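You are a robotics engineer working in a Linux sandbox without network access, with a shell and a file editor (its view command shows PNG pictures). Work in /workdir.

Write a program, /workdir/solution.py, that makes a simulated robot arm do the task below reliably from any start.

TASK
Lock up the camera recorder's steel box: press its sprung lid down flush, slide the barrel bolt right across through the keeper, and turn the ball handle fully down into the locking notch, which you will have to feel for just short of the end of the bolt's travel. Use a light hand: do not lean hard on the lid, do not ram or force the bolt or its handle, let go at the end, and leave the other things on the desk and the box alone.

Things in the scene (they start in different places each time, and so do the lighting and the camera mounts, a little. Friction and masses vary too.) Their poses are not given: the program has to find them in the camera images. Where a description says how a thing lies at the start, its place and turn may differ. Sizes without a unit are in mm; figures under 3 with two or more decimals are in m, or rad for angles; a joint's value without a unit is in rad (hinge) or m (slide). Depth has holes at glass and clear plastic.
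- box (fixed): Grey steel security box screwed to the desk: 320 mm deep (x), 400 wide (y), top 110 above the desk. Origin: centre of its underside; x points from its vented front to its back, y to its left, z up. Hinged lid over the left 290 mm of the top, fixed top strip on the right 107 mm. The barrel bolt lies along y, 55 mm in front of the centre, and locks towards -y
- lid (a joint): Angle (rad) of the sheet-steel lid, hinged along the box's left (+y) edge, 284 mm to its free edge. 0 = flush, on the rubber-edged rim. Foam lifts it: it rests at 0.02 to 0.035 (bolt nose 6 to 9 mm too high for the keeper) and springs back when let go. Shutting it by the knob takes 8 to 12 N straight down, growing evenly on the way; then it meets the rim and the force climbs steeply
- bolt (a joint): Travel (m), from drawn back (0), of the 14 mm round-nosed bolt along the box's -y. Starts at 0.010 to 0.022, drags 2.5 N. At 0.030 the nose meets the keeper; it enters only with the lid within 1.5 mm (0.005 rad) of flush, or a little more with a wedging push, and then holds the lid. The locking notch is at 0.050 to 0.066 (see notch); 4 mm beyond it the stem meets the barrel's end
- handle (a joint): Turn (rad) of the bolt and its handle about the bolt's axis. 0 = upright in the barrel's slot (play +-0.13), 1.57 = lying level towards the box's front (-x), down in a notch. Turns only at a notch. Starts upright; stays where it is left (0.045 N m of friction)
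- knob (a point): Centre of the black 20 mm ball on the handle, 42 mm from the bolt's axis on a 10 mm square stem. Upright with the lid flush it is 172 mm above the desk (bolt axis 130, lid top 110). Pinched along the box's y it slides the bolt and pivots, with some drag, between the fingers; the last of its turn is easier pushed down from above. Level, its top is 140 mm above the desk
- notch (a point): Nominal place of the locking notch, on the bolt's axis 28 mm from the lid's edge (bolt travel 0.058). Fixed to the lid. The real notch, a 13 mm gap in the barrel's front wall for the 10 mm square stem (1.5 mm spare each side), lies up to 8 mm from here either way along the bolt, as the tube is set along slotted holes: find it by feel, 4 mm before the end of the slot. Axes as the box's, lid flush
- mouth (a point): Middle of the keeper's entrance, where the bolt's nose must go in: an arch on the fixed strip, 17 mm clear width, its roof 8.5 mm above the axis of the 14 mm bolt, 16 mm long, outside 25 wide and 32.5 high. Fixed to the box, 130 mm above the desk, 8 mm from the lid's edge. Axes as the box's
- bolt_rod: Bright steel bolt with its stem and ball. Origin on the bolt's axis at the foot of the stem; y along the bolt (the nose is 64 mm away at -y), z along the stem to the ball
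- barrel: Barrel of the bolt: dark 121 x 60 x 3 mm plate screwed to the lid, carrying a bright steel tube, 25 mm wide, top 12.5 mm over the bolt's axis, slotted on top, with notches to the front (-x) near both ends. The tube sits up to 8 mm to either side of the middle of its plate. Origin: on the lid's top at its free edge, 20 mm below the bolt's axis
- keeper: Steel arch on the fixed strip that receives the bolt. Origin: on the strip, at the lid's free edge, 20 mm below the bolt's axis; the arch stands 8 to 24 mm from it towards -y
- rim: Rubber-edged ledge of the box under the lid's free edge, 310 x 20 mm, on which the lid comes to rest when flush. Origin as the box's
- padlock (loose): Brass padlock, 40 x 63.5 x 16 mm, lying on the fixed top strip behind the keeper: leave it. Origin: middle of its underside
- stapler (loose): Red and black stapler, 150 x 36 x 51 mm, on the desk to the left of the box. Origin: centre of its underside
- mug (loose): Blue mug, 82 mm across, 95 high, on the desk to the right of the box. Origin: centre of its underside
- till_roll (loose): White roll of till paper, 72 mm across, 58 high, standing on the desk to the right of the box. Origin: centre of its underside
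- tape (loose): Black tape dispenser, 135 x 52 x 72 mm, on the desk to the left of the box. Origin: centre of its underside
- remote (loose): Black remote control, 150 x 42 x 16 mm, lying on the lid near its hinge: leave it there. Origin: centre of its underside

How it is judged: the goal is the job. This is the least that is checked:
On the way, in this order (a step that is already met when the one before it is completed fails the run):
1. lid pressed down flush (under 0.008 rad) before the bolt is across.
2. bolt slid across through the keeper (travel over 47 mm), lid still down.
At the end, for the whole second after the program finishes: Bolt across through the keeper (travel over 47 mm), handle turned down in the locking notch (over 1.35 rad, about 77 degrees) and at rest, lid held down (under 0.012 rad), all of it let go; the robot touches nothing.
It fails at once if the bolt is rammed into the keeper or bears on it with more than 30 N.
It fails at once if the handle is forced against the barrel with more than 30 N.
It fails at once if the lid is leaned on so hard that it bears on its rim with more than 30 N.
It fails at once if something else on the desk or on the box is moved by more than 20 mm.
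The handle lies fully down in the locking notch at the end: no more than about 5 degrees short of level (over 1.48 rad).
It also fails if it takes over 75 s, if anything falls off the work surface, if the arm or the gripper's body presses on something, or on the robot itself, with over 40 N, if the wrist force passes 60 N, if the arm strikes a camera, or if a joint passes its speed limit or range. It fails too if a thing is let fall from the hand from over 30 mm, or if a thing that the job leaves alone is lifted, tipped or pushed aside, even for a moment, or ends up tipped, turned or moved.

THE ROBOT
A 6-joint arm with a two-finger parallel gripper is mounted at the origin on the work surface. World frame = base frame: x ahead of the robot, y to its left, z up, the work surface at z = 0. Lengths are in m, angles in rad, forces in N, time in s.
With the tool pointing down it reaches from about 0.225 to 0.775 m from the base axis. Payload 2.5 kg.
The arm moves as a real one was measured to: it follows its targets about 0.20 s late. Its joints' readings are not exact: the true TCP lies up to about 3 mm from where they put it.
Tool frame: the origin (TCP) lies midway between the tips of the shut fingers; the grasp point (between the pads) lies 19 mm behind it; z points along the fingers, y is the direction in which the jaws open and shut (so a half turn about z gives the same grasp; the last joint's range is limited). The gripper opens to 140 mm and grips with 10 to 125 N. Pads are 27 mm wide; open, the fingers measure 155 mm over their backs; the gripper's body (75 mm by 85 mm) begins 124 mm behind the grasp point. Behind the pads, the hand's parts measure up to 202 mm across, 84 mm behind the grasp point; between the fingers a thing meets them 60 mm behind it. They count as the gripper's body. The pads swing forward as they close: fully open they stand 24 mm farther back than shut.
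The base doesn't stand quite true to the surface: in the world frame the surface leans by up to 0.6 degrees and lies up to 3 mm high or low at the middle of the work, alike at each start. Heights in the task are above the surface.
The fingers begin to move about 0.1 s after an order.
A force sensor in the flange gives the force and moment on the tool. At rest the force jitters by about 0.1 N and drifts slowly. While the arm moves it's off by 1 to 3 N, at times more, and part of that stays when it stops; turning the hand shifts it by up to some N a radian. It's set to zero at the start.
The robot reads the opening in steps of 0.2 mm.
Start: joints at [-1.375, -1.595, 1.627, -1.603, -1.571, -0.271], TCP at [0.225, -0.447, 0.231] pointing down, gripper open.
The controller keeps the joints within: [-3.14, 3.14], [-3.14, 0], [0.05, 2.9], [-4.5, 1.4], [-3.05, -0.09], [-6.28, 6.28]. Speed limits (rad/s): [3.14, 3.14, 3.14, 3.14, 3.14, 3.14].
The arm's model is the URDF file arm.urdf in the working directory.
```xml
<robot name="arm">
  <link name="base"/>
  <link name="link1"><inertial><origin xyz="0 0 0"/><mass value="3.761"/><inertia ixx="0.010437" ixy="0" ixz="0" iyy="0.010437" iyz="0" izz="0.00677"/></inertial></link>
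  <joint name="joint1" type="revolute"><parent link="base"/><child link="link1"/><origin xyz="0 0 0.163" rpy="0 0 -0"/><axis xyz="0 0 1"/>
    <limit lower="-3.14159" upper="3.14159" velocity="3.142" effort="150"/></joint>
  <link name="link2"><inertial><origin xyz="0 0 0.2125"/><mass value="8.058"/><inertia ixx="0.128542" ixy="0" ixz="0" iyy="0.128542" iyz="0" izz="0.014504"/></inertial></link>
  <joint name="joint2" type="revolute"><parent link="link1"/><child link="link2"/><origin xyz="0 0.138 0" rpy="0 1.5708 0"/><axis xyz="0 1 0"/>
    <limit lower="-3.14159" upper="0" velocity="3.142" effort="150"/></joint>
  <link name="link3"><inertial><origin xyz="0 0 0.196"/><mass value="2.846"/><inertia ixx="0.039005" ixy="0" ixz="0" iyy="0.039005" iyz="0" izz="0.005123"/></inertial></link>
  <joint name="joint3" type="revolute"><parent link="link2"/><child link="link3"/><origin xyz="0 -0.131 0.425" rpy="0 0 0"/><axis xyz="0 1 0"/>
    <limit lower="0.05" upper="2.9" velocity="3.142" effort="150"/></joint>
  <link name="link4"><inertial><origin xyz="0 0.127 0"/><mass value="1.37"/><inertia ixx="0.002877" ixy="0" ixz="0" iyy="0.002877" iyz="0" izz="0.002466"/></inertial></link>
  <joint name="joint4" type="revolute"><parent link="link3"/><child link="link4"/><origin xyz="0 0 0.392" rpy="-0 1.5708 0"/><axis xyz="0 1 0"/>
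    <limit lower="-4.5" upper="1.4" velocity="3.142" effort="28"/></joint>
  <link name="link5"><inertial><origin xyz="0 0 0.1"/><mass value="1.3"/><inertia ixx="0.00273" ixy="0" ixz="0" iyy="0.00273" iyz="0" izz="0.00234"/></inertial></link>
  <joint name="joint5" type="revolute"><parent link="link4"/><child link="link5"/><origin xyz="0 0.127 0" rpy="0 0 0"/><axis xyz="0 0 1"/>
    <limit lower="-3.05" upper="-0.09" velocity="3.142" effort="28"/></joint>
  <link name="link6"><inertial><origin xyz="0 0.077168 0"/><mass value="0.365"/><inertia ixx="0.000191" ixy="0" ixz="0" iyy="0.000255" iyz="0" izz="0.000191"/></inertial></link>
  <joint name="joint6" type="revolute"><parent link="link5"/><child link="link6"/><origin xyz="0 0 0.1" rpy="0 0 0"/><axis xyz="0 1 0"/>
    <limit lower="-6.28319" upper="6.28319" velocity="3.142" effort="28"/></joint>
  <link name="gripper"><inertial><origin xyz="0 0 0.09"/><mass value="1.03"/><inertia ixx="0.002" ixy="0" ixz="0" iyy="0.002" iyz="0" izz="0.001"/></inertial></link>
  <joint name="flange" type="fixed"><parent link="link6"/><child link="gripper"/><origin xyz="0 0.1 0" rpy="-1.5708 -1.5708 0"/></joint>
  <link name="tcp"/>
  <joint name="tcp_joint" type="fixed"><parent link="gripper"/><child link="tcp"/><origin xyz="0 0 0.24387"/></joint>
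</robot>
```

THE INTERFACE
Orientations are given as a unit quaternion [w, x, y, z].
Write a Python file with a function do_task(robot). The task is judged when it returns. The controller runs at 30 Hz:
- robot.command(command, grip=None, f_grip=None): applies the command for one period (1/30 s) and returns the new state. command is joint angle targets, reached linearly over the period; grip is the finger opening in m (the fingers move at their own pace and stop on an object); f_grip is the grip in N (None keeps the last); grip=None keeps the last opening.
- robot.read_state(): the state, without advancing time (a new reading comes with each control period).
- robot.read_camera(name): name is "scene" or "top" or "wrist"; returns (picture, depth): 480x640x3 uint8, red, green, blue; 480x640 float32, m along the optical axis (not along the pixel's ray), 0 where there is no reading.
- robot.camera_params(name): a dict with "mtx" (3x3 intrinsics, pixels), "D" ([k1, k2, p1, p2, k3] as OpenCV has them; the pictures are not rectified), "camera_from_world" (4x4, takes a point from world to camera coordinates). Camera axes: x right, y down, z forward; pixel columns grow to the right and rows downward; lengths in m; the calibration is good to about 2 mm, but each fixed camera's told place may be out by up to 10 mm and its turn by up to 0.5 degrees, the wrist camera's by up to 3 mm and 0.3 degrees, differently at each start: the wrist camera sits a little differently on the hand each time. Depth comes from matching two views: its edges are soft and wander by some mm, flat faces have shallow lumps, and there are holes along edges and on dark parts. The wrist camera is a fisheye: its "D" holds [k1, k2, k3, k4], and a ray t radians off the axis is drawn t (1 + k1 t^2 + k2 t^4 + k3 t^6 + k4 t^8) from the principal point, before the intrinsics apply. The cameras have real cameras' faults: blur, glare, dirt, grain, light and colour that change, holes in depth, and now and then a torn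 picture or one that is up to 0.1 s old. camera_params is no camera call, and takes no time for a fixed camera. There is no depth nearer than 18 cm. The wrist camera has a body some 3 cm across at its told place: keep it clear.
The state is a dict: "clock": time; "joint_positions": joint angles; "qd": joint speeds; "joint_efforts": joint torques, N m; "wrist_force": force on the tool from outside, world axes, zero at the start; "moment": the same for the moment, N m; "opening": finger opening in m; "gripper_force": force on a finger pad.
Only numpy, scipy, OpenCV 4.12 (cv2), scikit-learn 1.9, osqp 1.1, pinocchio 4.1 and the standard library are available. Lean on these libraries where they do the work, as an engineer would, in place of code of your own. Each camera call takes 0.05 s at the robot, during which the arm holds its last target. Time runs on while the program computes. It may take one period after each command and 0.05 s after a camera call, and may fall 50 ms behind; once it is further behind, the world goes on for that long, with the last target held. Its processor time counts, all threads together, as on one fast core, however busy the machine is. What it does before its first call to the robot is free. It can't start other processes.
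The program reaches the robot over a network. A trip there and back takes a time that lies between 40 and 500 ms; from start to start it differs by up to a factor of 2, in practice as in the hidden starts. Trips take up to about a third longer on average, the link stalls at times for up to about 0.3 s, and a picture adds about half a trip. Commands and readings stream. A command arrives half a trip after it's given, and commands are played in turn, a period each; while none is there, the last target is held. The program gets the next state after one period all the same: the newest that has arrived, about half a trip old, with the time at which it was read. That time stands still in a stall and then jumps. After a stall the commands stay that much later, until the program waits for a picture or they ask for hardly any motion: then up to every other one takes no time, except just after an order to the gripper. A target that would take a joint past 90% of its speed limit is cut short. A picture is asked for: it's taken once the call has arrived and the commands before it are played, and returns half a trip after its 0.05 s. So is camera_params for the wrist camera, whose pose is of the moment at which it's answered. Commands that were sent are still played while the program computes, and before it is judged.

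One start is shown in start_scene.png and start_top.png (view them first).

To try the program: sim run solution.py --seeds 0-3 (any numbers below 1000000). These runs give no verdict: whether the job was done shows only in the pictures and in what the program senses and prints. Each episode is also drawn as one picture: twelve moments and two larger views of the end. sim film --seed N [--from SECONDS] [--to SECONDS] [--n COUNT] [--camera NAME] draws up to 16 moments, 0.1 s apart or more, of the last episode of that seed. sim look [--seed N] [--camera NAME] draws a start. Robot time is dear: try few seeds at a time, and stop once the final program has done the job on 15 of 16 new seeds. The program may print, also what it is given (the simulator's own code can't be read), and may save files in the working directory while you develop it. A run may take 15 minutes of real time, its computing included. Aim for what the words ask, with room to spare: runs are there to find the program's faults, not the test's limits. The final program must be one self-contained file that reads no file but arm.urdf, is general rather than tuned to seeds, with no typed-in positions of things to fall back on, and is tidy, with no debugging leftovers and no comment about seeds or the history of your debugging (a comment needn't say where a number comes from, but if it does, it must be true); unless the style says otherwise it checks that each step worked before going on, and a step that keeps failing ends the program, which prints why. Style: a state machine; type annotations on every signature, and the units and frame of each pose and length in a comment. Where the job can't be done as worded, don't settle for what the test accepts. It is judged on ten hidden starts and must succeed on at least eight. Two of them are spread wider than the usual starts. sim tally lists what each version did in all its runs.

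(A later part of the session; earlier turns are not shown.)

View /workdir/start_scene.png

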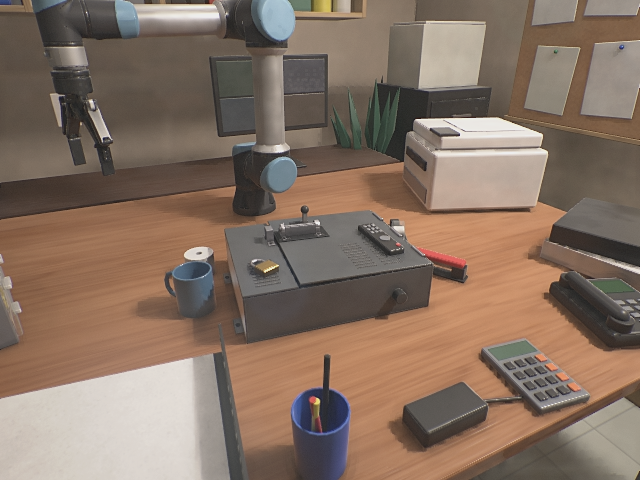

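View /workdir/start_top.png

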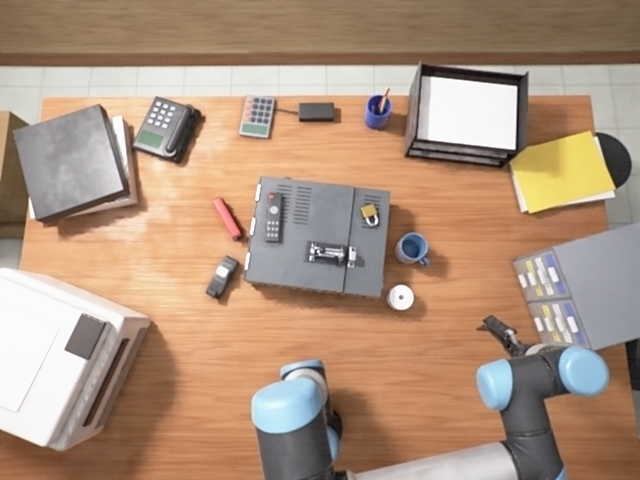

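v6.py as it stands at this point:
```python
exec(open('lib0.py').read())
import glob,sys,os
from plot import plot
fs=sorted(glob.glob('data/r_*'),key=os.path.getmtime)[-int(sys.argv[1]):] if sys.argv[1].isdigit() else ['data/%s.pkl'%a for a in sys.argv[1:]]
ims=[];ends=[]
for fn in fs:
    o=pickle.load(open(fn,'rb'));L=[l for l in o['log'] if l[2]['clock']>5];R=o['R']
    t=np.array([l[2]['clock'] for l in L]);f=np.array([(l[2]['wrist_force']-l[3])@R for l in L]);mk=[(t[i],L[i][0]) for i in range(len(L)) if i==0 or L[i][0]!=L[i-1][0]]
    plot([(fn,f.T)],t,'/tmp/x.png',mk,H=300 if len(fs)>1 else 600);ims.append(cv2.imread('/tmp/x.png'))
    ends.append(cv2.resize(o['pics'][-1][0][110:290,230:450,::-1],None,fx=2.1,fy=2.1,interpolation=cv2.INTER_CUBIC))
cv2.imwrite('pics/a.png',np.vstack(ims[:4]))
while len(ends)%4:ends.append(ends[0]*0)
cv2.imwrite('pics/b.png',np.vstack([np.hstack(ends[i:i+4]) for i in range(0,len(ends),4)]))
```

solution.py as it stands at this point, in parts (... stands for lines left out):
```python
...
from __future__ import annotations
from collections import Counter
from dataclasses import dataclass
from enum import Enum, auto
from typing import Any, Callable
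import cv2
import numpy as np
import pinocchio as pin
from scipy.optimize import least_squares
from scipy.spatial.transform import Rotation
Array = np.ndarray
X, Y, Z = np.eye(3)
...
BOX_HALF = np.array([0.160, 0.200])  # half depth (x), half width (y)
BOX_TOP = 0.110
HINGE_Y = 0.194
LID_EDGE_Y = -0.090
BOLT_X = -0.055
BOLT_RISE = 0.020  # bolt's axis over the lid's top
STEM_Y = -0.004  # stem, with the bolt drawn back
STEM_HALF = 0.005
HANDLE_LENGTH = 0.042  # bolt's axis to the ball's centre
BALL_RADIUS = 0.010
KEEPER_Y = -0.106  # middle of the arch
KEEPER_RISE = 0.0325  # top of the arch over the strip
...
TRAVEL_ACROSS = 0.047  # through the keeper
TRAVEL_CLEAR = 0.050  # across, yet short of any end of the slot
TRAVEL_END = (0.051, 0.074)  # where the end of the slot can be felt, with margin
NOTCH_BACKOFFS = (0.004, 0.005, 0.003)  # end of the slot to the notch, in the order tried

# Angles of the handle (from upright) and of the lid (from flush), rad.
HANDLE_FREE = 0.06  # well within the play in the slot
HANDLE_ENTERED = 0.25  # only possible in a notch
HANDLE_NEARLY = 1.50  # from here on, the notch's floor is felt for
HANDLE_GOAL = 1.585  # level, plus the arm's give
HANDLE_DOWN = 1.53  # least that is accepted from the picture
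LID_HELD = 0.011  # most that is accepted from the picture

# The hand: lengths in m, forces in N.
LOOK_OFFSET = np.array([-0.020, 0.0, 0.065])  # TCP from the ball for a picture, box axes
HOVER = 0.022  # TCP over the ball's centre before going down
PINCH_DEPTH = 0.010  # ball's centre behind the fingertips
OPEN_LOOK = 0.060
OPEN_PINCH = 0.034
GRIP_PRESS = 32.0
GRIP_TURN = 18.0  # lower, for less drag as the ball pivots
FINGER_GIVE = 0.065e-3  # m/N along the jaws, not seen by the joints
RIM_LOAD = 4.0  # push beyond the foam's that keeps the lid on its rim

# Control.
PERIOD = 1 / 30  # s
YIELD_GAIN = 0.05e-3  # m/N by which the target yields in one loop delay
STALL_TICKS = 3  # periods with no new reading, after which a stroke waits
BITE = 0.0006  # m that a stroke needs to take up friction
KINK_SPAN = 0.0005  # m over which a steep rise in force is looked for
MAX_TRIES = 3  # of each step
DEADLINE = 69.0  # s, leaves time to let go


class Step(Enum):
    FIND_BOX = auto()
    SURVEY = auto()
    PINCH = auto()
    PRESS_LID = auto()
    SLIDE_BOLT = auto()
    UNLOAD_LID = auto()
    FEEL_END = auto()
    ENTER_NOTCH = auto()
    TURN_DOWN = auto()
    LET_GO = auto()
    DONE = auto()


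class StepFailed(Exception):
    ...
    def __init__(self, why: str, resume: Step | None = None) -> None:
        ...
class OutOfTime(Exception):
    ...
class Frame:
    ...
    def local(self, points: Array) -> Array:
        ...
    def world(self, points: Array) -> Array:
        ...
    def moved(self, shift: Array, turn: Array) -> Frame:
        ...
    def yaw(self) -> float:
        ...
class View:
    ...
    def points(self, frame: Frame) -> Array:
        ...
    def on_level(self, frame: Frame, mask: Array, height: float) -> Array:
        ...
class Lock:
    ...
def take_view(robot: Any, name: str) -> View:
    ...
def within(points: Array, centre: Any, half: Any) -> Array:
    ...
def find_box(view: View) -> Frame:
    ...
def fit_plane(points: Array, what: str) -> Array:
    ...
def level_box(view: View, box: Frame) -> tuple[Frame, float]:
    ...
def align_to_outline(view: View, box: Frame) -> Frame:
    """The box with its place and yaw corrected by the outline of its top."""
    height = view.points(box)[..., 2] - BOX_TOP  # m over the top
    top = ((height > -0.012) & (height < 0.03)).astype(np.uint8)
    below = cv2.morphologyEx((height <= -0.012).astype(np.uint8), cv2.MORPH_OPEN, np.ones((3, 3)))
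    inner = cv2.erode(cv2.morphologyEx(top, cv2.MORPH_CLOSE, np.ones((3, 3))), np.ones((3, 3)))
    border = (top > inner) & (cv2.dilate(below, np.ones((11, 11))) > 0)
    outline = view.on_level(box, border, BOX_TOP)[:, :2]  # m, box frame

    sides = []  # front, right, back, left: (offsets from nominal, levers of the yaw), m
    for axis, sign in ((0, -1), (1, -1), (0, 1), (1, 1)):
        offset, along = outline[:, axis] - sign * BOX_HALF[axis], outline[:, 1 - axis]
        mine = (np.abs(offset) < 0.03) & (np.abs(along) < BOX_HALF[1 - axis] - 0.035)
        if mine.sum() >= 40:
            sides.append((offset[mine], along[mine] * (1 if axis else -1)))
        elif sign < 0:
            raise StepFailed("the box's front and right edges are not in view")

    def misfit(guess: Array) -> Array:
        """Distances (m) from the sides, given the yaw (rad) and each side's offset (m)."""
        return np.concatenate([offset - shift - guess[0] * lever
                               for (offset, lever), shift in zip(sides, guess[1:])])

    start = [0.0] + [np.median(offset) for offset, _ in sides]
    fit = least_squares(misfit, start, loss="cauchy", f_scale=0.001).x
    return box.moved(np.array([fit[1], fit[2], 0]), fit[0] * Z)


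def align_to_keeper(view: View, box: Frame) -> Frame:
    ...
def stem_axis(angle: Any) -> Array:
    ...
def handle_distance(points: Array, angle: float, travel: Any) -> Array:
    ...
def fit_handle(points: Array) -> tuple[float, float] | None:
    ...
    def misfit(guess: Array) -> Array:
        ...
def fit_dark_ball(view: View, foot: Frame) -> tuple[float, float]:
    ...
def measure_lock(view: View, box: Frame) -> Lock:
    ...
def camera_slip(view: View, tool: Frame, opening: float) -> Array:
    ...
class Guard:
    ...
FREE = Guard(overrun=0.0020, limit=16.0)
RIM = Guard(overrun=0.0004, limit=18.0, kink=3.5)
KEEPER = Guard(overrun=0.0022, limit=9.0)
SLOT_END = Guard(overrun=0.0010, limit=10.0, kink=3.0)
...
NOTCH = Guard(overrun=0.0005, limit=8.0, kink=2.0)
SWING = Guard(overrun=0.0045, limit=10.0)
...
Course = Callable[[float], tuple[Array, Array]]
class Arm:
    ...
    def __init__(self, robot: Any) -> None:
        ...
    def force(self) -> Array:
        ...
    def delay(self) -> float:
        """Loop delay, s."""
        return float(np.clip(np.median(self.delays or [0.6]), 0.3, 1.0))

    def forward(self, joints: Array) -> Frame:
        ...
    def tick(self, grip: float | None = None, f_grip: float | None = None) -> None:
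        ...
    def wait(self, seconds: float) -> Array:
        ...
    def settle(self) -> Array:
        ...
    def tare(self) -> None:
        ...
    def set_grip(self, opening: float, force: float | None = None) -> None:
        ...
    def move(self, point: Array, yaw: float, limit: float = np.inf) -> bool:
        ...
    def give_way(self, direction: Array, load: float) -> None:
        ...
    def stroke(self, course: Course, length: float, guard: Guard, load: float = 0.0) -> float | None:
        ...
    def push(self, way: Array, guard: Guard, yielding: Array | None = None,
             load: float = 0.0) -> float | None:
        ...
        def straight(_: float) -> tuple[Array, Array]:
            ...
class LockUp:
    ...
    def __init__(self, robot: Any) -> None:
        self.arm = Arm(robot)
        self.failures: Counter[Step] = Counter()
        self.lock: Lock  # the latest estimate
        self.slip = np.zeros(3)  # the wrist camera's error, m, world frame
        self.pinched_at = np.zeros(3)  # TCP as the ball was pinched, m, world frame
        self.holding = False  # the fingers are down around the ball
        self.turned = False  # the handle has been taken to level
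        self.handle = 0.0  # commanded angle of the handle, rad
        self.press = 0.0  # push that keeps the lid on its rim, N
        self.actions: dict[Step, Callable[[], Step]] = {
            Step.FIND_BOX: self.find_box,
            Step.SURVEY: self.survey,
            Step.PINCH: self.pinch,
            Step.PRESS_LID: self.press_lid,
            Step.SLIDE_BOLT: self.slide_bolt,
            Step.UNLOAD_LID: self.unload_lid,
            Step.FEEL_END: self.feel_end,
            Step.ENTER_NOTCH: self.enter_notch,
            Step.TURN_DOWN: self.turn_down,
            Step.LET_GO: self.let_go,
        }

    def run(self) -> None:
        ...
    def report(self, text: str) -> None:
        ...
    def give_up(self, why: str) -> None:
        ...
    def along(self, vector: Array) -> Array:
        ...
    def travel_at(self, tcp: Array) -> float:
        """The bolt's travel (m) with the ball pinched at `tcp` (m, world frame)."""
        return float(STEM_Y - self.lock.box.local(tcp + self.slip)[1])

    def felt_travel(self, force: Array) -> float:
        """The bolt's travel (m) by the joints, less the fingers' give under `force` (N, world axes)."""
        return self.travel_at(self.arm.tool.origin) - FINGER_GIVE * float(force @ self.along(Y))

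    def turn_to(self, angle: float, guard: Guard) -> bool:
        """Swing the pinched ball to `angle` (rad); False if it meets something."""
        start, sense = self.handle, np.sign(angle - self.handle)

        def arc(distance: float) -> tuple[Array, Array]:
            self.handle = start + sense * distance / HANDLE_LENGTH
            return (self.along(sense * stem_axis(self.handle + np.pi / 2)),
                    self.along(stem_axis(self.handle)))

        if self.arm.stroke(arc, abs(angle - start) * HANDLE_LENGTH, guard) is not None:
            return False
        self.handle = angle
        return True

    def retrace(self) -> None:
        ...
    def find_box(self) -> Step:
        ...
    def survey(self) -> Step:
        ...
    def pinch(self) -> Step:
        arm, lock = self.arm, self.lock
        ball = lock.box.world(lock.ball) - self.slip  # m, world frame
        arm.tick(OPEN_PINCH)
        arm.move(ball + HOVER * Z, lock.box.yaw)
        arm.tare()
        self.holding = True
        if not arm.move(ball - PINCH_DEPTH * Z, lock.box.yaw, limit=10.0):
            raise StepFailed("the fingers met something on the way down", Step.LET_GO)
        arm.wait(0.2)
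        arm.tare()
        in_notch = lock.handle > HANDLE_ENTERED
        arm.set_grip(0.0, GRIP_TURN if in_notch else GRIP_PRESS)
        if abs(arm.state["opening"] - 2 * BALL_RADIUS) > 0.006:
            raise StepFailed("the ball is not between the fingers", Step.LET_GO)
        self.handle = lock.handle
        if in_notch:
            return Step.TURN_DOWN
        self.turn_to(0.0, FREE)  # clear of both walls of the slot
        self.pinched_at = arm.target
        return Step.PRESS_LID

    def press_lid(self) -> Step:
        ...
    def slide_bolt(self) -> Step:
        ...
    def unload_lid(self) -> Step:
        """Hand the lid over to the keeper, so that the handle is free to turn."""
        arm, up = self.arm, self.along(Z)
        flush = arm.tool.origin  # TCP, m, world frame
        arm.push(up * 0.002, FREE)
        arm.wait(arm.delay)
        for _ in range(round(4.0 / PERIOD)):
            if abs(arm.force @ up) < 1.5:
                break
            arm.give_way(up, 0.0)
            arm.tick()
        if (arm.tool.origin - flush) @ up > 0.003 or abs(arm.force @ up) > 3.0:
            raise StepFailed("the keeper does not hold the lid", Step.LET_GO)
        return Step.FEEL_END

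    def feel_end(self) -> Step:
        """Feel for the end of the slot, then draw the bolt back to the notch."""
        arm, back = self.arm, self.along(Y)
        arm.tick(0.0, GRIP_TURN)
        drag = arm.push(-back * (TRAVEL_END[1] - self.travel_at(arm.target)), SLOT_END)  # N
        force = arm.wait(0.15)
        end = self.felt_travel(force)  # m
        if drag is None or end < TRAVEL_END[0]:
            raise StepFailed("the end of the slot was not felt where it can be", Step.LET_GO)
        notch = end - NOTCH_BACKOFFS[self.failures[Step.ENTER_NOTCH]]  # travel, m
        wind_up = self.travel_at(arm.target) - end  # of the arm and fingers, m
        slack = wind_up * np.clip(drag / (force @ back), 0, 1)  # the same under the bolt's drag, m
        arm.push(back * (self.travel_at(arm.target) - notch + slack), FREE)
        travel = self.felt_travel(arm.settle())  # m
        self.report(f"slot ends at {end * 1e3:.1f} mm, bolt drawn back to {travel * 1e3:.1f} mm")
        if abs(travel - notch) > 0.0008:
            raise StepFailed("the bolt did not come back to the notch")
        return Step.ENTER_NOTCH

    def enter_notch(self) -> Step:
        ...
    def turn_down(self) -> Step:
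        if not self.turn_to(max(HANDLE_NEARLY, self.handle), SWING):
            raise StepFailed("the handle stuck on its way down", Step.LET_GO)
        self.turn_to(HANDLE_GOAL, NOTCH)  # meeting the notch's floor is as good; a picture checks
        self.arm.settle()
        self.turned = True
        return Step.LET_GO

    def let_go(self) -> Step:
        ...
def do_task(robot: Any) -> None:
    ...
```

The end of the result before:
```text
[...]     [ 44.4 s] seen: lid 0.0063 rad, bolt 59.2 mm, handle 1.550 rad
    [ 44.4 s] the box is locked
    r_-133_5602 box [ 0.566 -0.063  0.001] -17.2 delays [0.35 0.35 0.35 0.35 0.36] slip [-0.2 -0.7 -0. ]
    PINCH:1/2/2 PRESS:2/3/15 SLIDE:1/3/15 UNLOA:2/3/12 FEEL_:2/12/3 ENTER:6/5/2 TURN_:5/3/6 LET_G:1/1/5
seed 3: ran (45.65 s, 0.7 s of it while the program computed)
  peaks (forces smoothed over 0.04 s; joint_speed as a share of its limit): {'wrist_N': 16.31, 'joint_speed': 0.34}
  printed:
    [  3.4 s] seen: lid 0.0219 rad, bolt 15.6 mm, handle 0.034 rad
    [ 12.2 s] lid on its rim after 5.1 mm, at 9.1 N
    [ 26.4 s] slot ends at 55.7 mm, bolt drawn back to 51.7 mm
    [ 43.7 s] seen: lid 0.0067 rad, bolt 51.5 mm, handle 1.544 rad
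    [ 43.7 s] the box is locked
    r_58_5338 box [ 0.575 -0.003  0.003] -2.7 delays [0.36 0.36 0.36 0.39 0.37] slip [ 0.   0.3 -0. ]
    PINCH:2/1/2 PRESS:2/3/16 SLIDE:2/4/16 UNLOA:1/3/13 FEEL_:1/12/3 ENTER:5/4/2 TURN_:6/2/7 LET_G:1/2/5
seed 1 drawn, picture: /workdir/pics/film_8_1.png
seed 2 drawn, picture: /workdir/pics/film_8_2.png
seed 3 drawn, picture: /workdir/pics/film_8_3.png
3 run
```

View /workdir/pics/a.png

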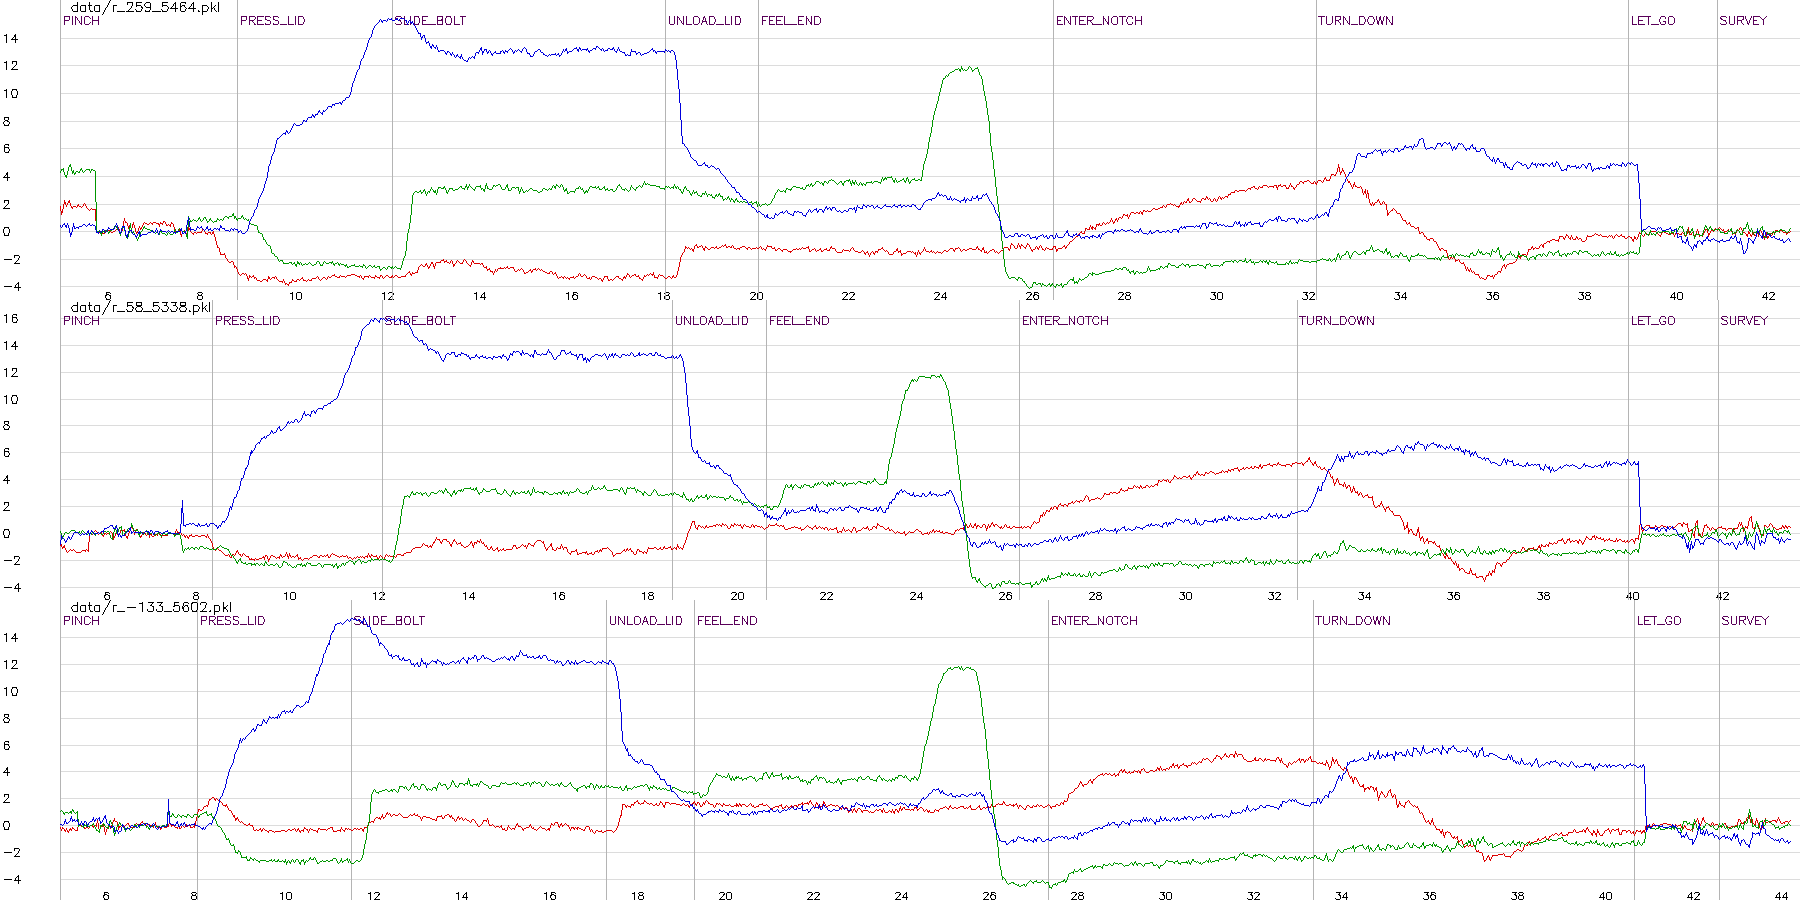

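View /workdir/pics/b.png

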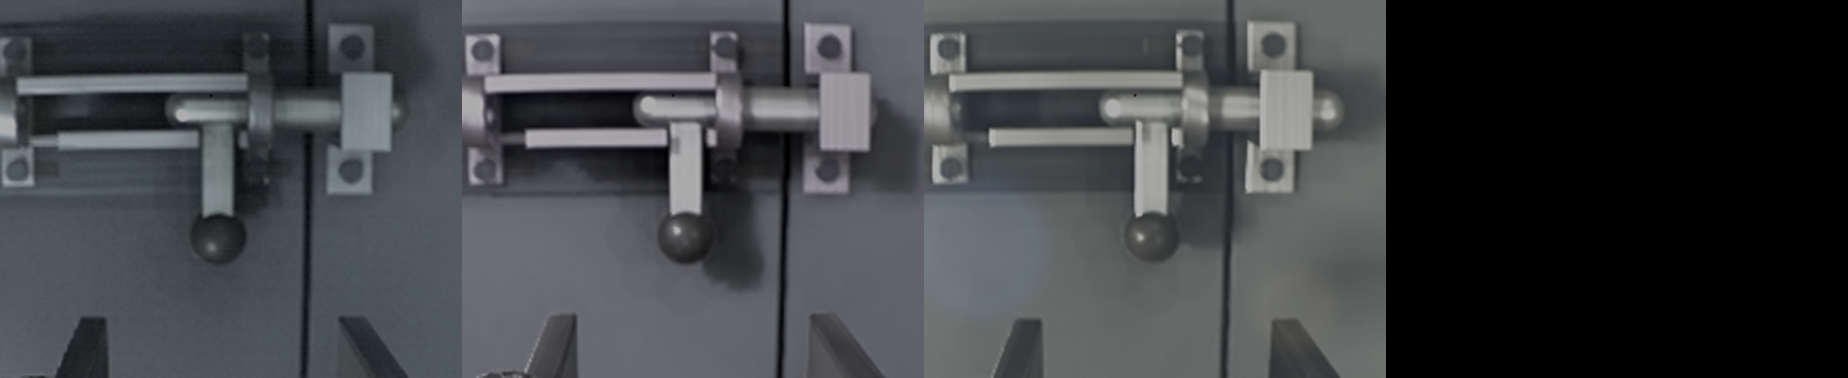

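```bash
cd /workdir; cat > v7.py <<'E'
exec(open('lib0.py').read())
import sys
o=pickle.load(open('data/%s.pkl'%sys.argv[1],'rb'));R=o['R'];L=[l for l in o['log'] if l[0] in sys.argv[3:]]
x0=fk(L[0][2]['joint_positions'])[:3,3]
for l in L[::int(sys.argv[2])]:
    s=l[2];print('%.2f'%s['clock'],l[0],((fk(l[1])[:3,3]-x0)@R*1e3).round(2),((fk(s['joint_positions'])[:3,3]-x0)@R*1e3).round(2),((s['wrist_force']-l[3])@R).round(1),round(s['opening']*1e3,1),round(s['gripper_force'],1))
E
python3 v7.py r_58_5338 14 ENTER_NOTCH TURN_DOWN
```

```text
26.47 ENTER_NOTCH [-0.19  0.48 -0.03] [0. 0. 0.] [ 0.5 -3.6 -0.8] 16.7 34.3
26.93 ENTER_NOTCH [-2.57  0.49 -0.16] [-0.8   0.03 -0.01] [ 1.3 -3.7 -0.7] 16.7 34.3
27.39 ENTER_NOTCH [-3.21  0.49 -0.24] [-2.43  0.1  -0.01] [ 2.  -2.9 -0.4] 16.7 34.3
27.87 ENTER_NOTCH [-3.86  0.49 -0.33] [-3.07  0.12 -0.07] [ 2.3 -3.2 -0. ] 16.7 34.4
28.33 ENTER_NOTCH [-4.5   0.49 -0.41] [-3.67  0.12 -0.11] [ 2.8 -3.   0.3] 16.7 34.4
28.80 ENTER_NOTCH [-5.15  0.49 -0.49] [-4.28  0.14 -0.19] [ 3.1 -2.6  0.5] 16.7 34.4
29.27 ENTER_NOTCH [-5.79  0.49 -0.58] [-4.89  0.18 -0.25] [ 3.4 -2.5  0.5] 16.7 34.4
29.73 ENTER_NOTCH [-6.44  0.49 -0.67] [-5.47  0.16 -0.28] [ 3.9 -2.2  0.8] 16.7 34.4
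30.18 ENTER_NOTCH [-7.08  0.5  -0.77] [-6.05  0.18 -0.37] [ 4.1 -2.3  1. ] 16.7 34.4
30.67 ENTER_NOTCH [-7.72  0.5  -0.88] [-6.68  0.17 -0.45] [ 4.5 -2.3  0.9] 16.7 34.4
31.13 ENTER_NOTCH [-8.36  0.5  -1.  ] [-7.26  0.17 -0.5 ] [ 4.7 -2.2  1.3] 16.7 34.4
31.60 ENTER_NOTCH [-8.99  0.5  -1.13] [-7.88  0.16 -0.62] [ 4.8 -2.2  1.2] 16.7 34.4
32.06 ENTER_NOTCH [-9.63  0.5  -1.27] [-8.47  0.17 -0.72] [ 5.1 -1.9  1.3] 16.7 34.5
32.53 ENTER_NOTCH [-10.26   0.5   -1.42] [-9.06  0.2  -0.87] [ 5.  -2.3  1.6] 16.7 34.5
32.98 TURN_DOWN [-14.78   0.51  -2.81] [-9.97  0.18 -1.04] [ 5.2 -2.   2. ] 16.7 34.5
33.46 TURN_DOWN [-20.14   0.52  -5.14] [-15.08   0.2   -2.52] [ 4.2 -1.6  5. ] 16.7 34.8
33.92 TURN_DOWN [-25.18   0.53  -8.11] [-20.32   0.21  -4.89] [ 3.5 -1.1  5.6] 16.7 34.9
34.40 TURN_DOWN [-29.75   0.54 -11.76] [-25.59   0.18  -8.19] [ 1.9 -1.3  5.9] 16.7 34.9
34.87 TURN_DOWN [-33.77   0.55 -16.  ] [-30.11   0.2  -12.  ] [ 1.3 -1.6  6.2] 16.7 34.9
35.33 TURN_DOWN [-37.17   0.56 -20.76] [-34.09   0.2  -16.34] [-0.1 -1.6  6.6] 16.7 35.0
35.80 TURN_DOWN [-39.91   0.56 -25.93] [-37.56   0.21 -21.37] [-1.  -1.6  6.4] 16.7 35.0
36.27 TURN_DOWN [-41.92   0.57 -31.42] [-40.29   0.22 -26.69] [-2.3 -1.4  6.2] 16.7 35.0
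36.73 TURN_DOWN [-43.16   0.57 -37.13] [-42.21   0.26 -32.21] [-3.2 -1.2  5.6] 16.7 35.0
37.19 TURN_DOWN [-43.51   0.57 -38.74] [-43.25   0.27 -37.51] [-2.4 -1.1  5. ] 16.7 35.0
37.67 TURN_DOWN [-43.68   0.57 -39.38] [-43.42   0.27 -38.54] [-1.3 -1.5  5.1] 16.7 35.0
38.12 TURN_DOWN [-43.79   0.57 -40.03] [-43.49   0.27 -39.13] [-0.8 -1.2  4.8] 16.7 35.0
38.59 TURN_DOWN [-43.85   0.57 -40.68] [-43.56   0.25 -39.79] [-0.4 -1.5  4.9] 16.7 35.0
39.07 TURN_DOWN [-43.9    0.57 -41.33] [-43.61   0.25 -40.42] [-0.6 -1.4  5.2] 16.7 35.0
39.52 TURN_DOWN [-43.91   0.57 -41.79] [-43.63   0.27 -41.06] [-0.6 -1.2  5.2] 16.7 35.0
40.00 TURN_DOWN [-43.91   0.57 -41.79] [-43.63   0.26 -41.38] [-0.7 -1.2  5.1] 16.7 35.0
```

```bash
cd /workdir; python3 - <<'E'
s=open('solution.py').read()
def rep(a,b):
    global s
    assert s.count(a)==1,a
    s=s.replace(a,b)
rep("    UNLOAD_LID = auto()\n","    UNLOAD_LID = auto()\n    EASE_GRIP = auto()\n")
rep("            Step.FEEL_END: self.feel_end,","            Step.EASE_GRIP: self.ease_grip,\n            Step.FEEL_END: self.feel_end,")
rep("""            raise StepFailed("the keeper does not hold the lid", Step.LET_GO)
        return Step.FEEL_END
""","""            raise StepFailed("the keeper does not hold the lid", Step.LET_GO)
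        return Step.EASE_GRIP

    def ease_grip(self) -> Step:
        \"\"\"Pinch again more lightly: shut fingers do not slacken when told a lower force.\"\"\"
        self.arm.set_grip(OPEN_EASE)
        self.grip_ball(GRIP_TURN)
        return Step.FEEL_END
""")
rep("        arm.tick(0.0, GRIP_TURN)\n","")
rep("OPEN_PINCH = 0.034\n","OPEN_PINCH = 0.034\nOPEN_EASE = 0.026\n")
rep("""        arm.tare()
        in_notch = lock.handle > HANDLE_ENTERED
        arm.set_grip(0.0, GRIP_TURN if in_notch else GRIP_PRESS)
        if abs(arm.state["opening"] - 2 * BALL_RADIUS) > 0.006:
            raise StepFailed("the ball is not between the fingers", Step.LET_GO)
        self.handle = lock.handle
        if in_notch:
            return Step.TURN_DOWN
""","""        self.handle = lock.handle
        if self.handle > HANDLE_ENTERED:
            self.grip_ball(GRIP_TURN)
            return Step.TURN_DOWN
        self.grip_ball(GRIP_PRESS)
""")
rep("""    def turn_to(self""","""    def grip_ball(self, force: float) -> None:
        \"\"\"Shut the open fingers on the ball with `force` (N).\"\"\"
        arm = self.arm
        arm.tare()
        self.pivot = arm.tool.origin - HANDLE_LENGTH * self.along(stem_axis(self.handle))
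        arm.set_grip(0.0, force)
        if abs(arm.state["opening"] - 2 * BALL_RADIUS) > 0.006:
            raise StepFailed("the ball is not between the fingers", Step.LET_GO)

    def turn_to(self""")
rep("""        self.holding = False  # the""","""        self.pivot = np.zeros(3)  # centre of the TCP's arc as the handle turns, m, world frame
        self.holding = False  # the""")
rep("""        self.turn_to(HANDLE_GOAL, NOTCH)  # meeting the notch's floor is as good; a picture checks
""","""        self.arm.settle()
        height = (self.arm.tool.origin - self.pivot) @ self.along(Z)  # of the ball over the bolt, m
        self.handle = min(float(np.arccos(np.clip(height / HANDLE_LENGTH, -1, 1))), HANDLE_GOAL)
        self.turn_to(HANDLE_GOAL, NOTCH)  # meeting the notch's floor is as good; a picture checks
""")
rep("HANDLE_GOAL = 1.585  # level, plus the arm's give","HANDLE_GOAL = 1.585  # level, plus the pads' give")
rep("HANDLE_NEARLY = 1.50","HANDLE_NEARLY = 1.52")
rep("GRIP_TURN = 18.0","GRIP_TURN = 16.0")
open('solution.py','w').write(s)
E
sim run dev.py --seeds 4-6; python3 v6.py 3
```

View /workdir/pics/a.png

```text
seed 4: ran (45.82 s, 0.71 s of it while the program computed)
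  peaks (forces smoothed over 0.04 s; joint_speed as a share of its limit): {'wrist_N': 15.51, 'joint_speed': 0.4}
  printed:
    [  3.6 s] seen: lid 0.0201 rad, bolt 15.1 mm, handle 0.068 rad
    [ 11.4 s] lid on its rim after 4.5 mm, at 8.2 N
    [ 27.9 s] slot ends at 64.4 mm, bolt drawn back to 60.4 mm
    [ 44.0 s] seen: lid 0.0069 rad, bolt 60.0 mm, handle 1.565 rad
    [ 44.0 s] the box is locked
    r_112_5503 box [ 0.548  0.11  -0.001] -5.5 delays [0.31 0.34 0.31 0.32 0.32] slip [-0.  -0.1 -0. ]
    PINCH:3/2/1 PRESS:4/3/15 SLIDE:4/4/15 UNLOA:4/3/12 EASE_:1/3/1 FEEL_:2/12/2 ENTER:3/4/1 TURN_:3/2/4 LET_G:1/1/3
seed 5: ran (42.98 s, 0.68 s of it while the program computed)
  peaks (forces smoothed over 0.04 s; joint_speed as a share of its limit): {'wrist_N': 17.43, 'joint_speed': 0.35}
  printed:
    [  3.2 s] seen: lid 0.0239 rad, bolt 15.7 mm, handle 0.016 rad
    [ 11.1 s] lid on its rim after 5.3 mm, at 9.8 N
    [ 25.0 s] slot ends at 55.3 mm, bolt drawn back to 51.5 mm
    [ 41.1 s] seen: lid 0.0071 rad, bolt 51.7 mm, handle 1.579 rad
    [ 41.1 s] the box is locked
    r_59_5428 box [0.517 0.02  0.002] 1.8 delays [0.31 0.31 0.31 0.31 0.31] slip [ 0.  -0.8 -0. ]
    PINCH:3/3/2 PRESS:2/3/17 SLIDE:2/3/17 UNLOA:1/3/14 EASE_:1/2/3 FEEL_:1/11/4 ENTER:3/4/1 TURN_:3/3/5 LET_G:1/2/3
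seed 6: ran (54.37 s, 0.59 s of it while the program computed)
  peaks (forces smoothed over 0.04 s; joint_speed as a share of its limit): {'wrist_N': 17.9, 'joint_speed': 0.28}
  printed:
    [  3.6 s] seen: lid 0.0243 rad, bolt 18.1 mm, handle 0.064 rad
    [ 12.7 s] lid on its rim after 5.5 mm, at 9.6 N
    [ 33.8 s] slot ends at 70.1 mm, bolt drawn back to 66.3 mm
    [ 52.3 s] seen: lid 0.0066 rad, bolt 66.9 mm, handle 1.576 rad
    [ 52.3 s] the box is locked
    r_-167_5555 box [ 0.537 -0.018  0.004] 17.8 delays [0.56 0.37 0.37 0.37 0.37] slip [ 0.1 -0.4  0. ]
    PINCH:5/1/1 PRESS:3/3/17 SLIDE:3/3/17 UNLOA:2/3/14 EASE_:1/2/2 FEEL_:2/12/4 ENTER:3/5/2 TURN_:3/2/5 LET_G:1/1/3
seed 4 drawn, picture: /workdir/pics/film_11_4.png
seed 5 drawn, picture: /workdir/pics/film_11_5.png
seed 6 drawn, picture: /workdir/pics/film_11_6.png
3 run
```

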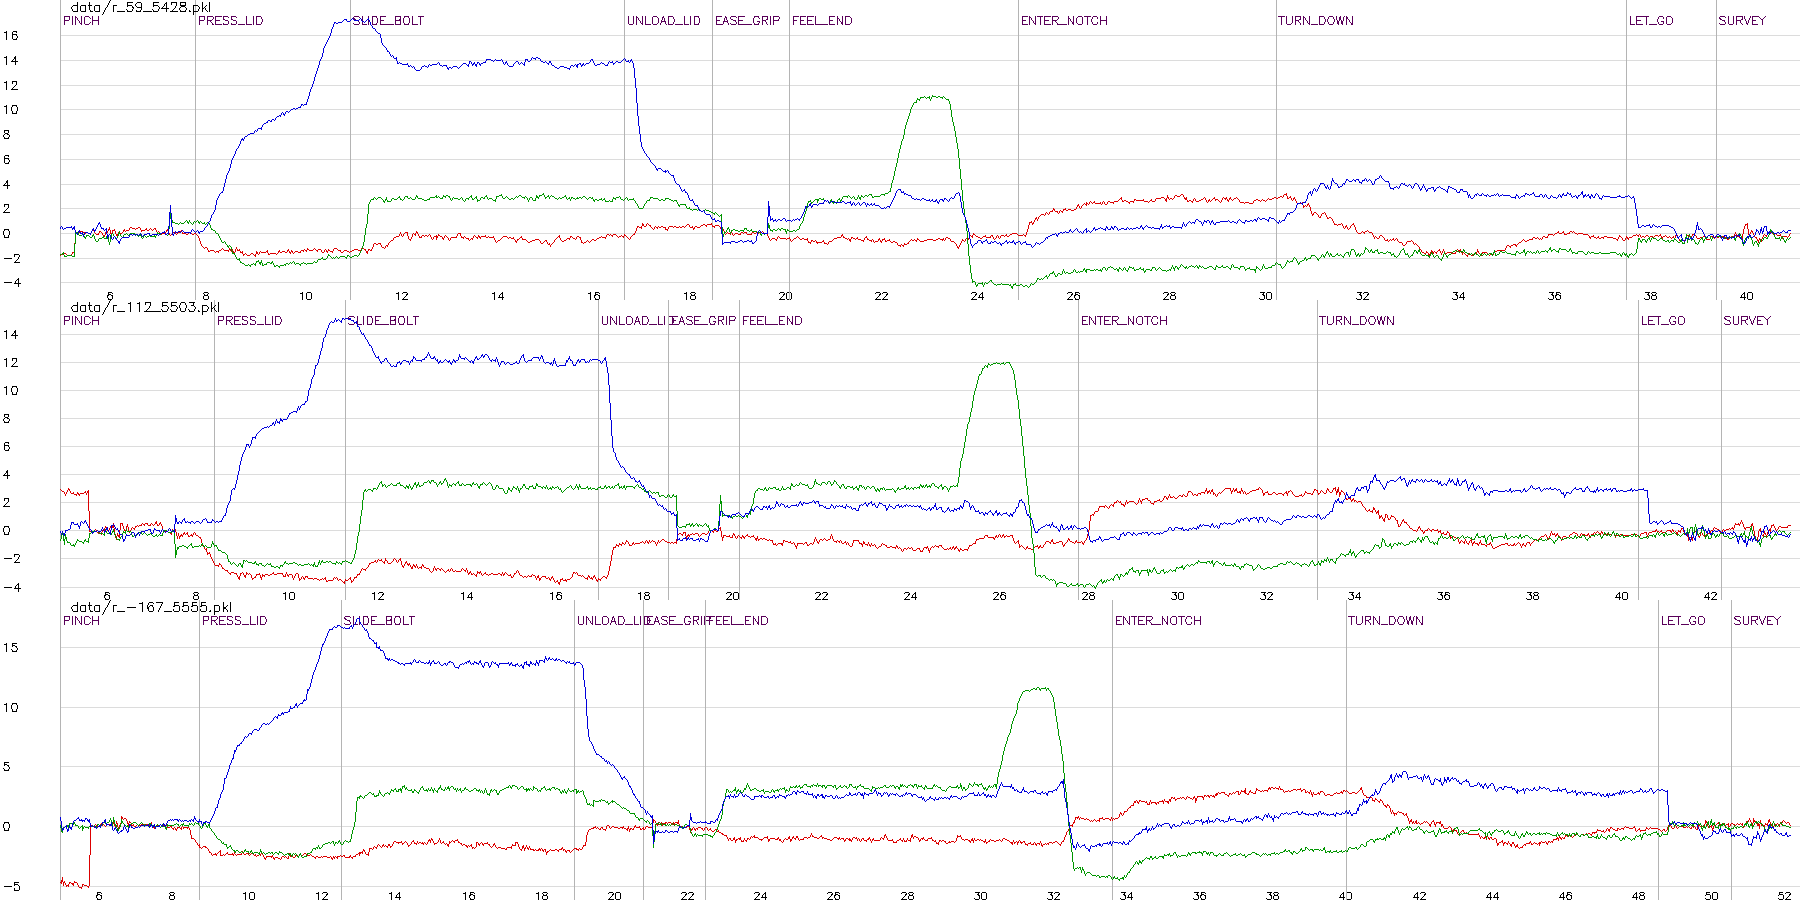

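```bash
cd /workdir; python3 - <<'E'
s=open('solution.py').read()
def rep(a,b):
    global s
    assert s.count(a)==1,a
    s=s.replace(a,b)
rep('''        """Loop delay, s."""
        return float(np.clip(np.median(self.delays or [0.6]), 0.3, 1.0))''','''        """Loop delay with no stall in the link, s."""
        return float(np.clip(min(self.delays, default=0.6), 0.3, 1.0))''')
rep("DEADLINE = 69.0","DEADLINE = 71.0")
rep("(np.abs(offset) < 0.03) & (np.abs(along) < BOX_HALF[1 - axis] - 0.035)","(np.abs(offset) < 0.04) & (np.abs(along) < BOX_HALF[1 - axis] - 0.04)")
open('solution.py','w').write(s)
E
cat > off2.py <<'E'
import solution as S,pickle,glob,numpy as np
class R:
    def __init__(s,v):s.v=v
    def read_camera(s,n):return s.v[0],s.v[1]
    def camera_params(s,n):return s.v[2]
rng=np.random.default_rng(0)
for f in sorted(glob.glob('data/r_*')):
    o=pickle.load(open(f,'rb'));b=S.Frame(o['R'],o['O'])
    for p in o['pics'][1:]:
        v=S.take_view(R(p),'wrist');r=[]
        for i in range(6):
            g=b.moved(rng.choice([-1,1],3)*[.025,.025,.012],np.array([0,0,rng.choice([-1,1])*.05]))
            try:L=S.measure_lock(v,g);r.append([L.lid*1e3,L.travel*1e3,L.handle*100,np.degrees(L.box.yaw),*L.box.world(L.ball)*1e3])
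            except S.StepFailed as e:print(e)
        L=S.measure_lock(v,b);P=v.points(L.box);dd=v.depth.copy();dd[np.linalg.norm(P-L.ball,axis=2)<.0125]=0
        try:D=S.measure_lock(S.View(v.eye,v.rays,dd),b);d='dark dtr %.1f dh %.3f'%((D.travel-L.travel)*1e3,D.handle-L.handle)
        except S.StepFailed as e:d=e
        print(f,np.ptp(r,axis=0).round(2),d)
E
python3 off2.py
cat > patch.py <<'E'
S.NOTCH_BACKOFFS=(.0075,.004,.003)
S.HANDLE_NEARLY=1.38;S.HANDLE_GOAL=1.42
_lg=S.LockUp.let_go
def lg(self):
    S.HANDLE_NEARLY=1.52;S.HANDLE_GOAL=1.585
    return _lg(self)
S.LockUp.let_go=lg
E
sim run dev.py --seeds 5; python3 v6.py 1; cp pics/a.png pics/f1.png
cat > patch.py <<'E'
_sb=S.LockUp.slide_bolt
def sb(self):
    if not self.failures:self.press=2.0;self.arm.push(self.along(S.Z)*.005,S.FREE)
    return _sb(self)
S.LockUp.slide_bolt=sb
E
sim run dev.py --seeds 3; python3 v6.py 1; rm patch.py; python3 -c "
import cv2,numpy as np
cv2.imwrite('pics/a.png',np.vstack([cv2.imread('pics/f1.png'),cv2.imread('pics/a.png')]))"
```

View /workdir/pics/a.png

```text
data/r_-133_5602.pkl [0.14 0.59 2.42 0.41 0.03 0.03 0.03] dark dtr 0.2 dh -0.002
data/r_-133_5602.pkl [0.01 0.13 0.02 0.08 0.06 0.02 0.01] dark dtr -0.5 dh -0.004
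data/r_-167_5555.pkl [0.04 0.58 1.92 0.32 0.02 0.02 0.06] dark dtr -0.0 dh -0.008
data/r_-167_5555.pkl [0.01 0.19 0.04 0.05 0.2  0.07 0.02] dark dtr -1.1 dh 0.003
data/r_112_5503.pkl [0.02 0.45 1.78 0.31 0.04 0.02 0.06] dark dtr 0.2 dh -0.008
data/r_112_5503.pkl [0.02 0.02 0.06 0.14 0.16 0.01 0.03] dark dtr 0.1 dh 0.003
data/r_259_5464.pkl [0.05 0.56 1.47 0.31 0.05 0.02 0.06] dark dtr -0.6 dh -0.020
data/r_259_5464.pkl [0.02 0.23 0.11 0.08 0.38 0.05 0.04] dark dtr -0.4 dh 0.006
data/r_58_5338.pkl [0.01 0.5  0.92 0.21 0.01 0.01 0.02] dark dtr -0.1 dh -0.005
data/r_58_5338.pkl [0.01 0.09 0.09 0.18 0.29 0.01 0.04] dark dtr 0.5 dh 0.007
data/r_59_5428.pkl [0.13 0.53 1.29 0.3  0.01 0.02 0.02] dark dtr -0.8 dh -0.009
data/r_59_5428.pkl [0.01 0.1  0.   0.1  0.13 0.03 0.  ] dark dtr 1.0 dh 0.004
seed 5: ran (66.64 s, 0.72 s of it while the program computed)
  peaks (forces smoothed over 0.04 s; joint_speed as a share of its limit): {'wrist_N': 17.82, 'joint_speed': 0.35}
  printed:
    [  3.2 s] seen: lid 0.0239 rad, bolt 15.7 mm, handle 0.015 rad
    [ 11.0 s] lid on its rim after 5.3 mm, at 9.9 N
    [ 25.4 s] slot ends at 55.3 mm, bolt drawn back to 48.0 mm
    [ 32.4 s] ENTER_NOTCH failed: the stem met the barrel's wall
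    [ 38.3 s] slot ends at 55.4 mm, bolt drawn back to 51.5 mm
    [ 53.4 s] seen: lid 0.0070 rad, bolt 51.7 mm, handle 1.408 rad
    [ 53.4 s] SURVEY failed: the handle is not fully down
    [ 64.7 s] seen: lid 0.0072 rad, bolt 51.5 mm, handle 1.582 rad
    [ 64.7 s] the box is locked
    r_59_5428 box [0.517 0.019 0.002] 1.8 delays [0.31 0.34 0.31 0.33 0.33 0.32 0.31 0.33 0.33] slip [ 0.  -0.8 -0. ]
    PINCH:2/3/1 PRESS:2/3/18 SLIDE:2/3/18 UNLOA:1/3/14 EASE_:1/2/1 FEEL_:3/13/4 ENTER:8/4/2 TURN_:3/3/5 LET_G:1/2/3
seed 5 drawn, picture: /workdir/pics/film_12_5.png
1 run
seed 3: ran (49.09 s, 0.62 s of it while the program computed)
  peaks (forces smoothed over 0.04 s; joint_speed as a share of its limit): {'wrist_N': 16.31, 'joint_speed': 0.34}
  printed:
    [  3.4 s] seen: lid 0.0219 rad, bolt 15.6 mm, handle 0.033 rad
    [ 12.0 s] lid on its rim after 5.1 mm, at 9.0 N
    [ 29.1 s] slot ends at 56.0 mm, bolt drawn back to 52.1 mm
    [ 47.1 s] seen: lid 0.0067 rad, bolt 51.9 mm, handle 1.570 rad
    [ 47.1 s] the box is locked
    r_58_5338 box [ 0.575 -0.003  0.003] -2.7 delays [0.36 0.36 0.36 0.36 0.36] slip [ 0.   0.2 -0. ]
    PINCH:2/1/3 PRESS:2/3/16 SLIDE:2/8/16 UNLOA:2/4/14 EASE_:1/3/2 FEEL_:1/11/3 ENTER:4/4/1 TURN_:4/2/5 LET_G:1/1/3
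seed 3 drawn, picture: /workdir/pics/film_13_3.png
1 run
```

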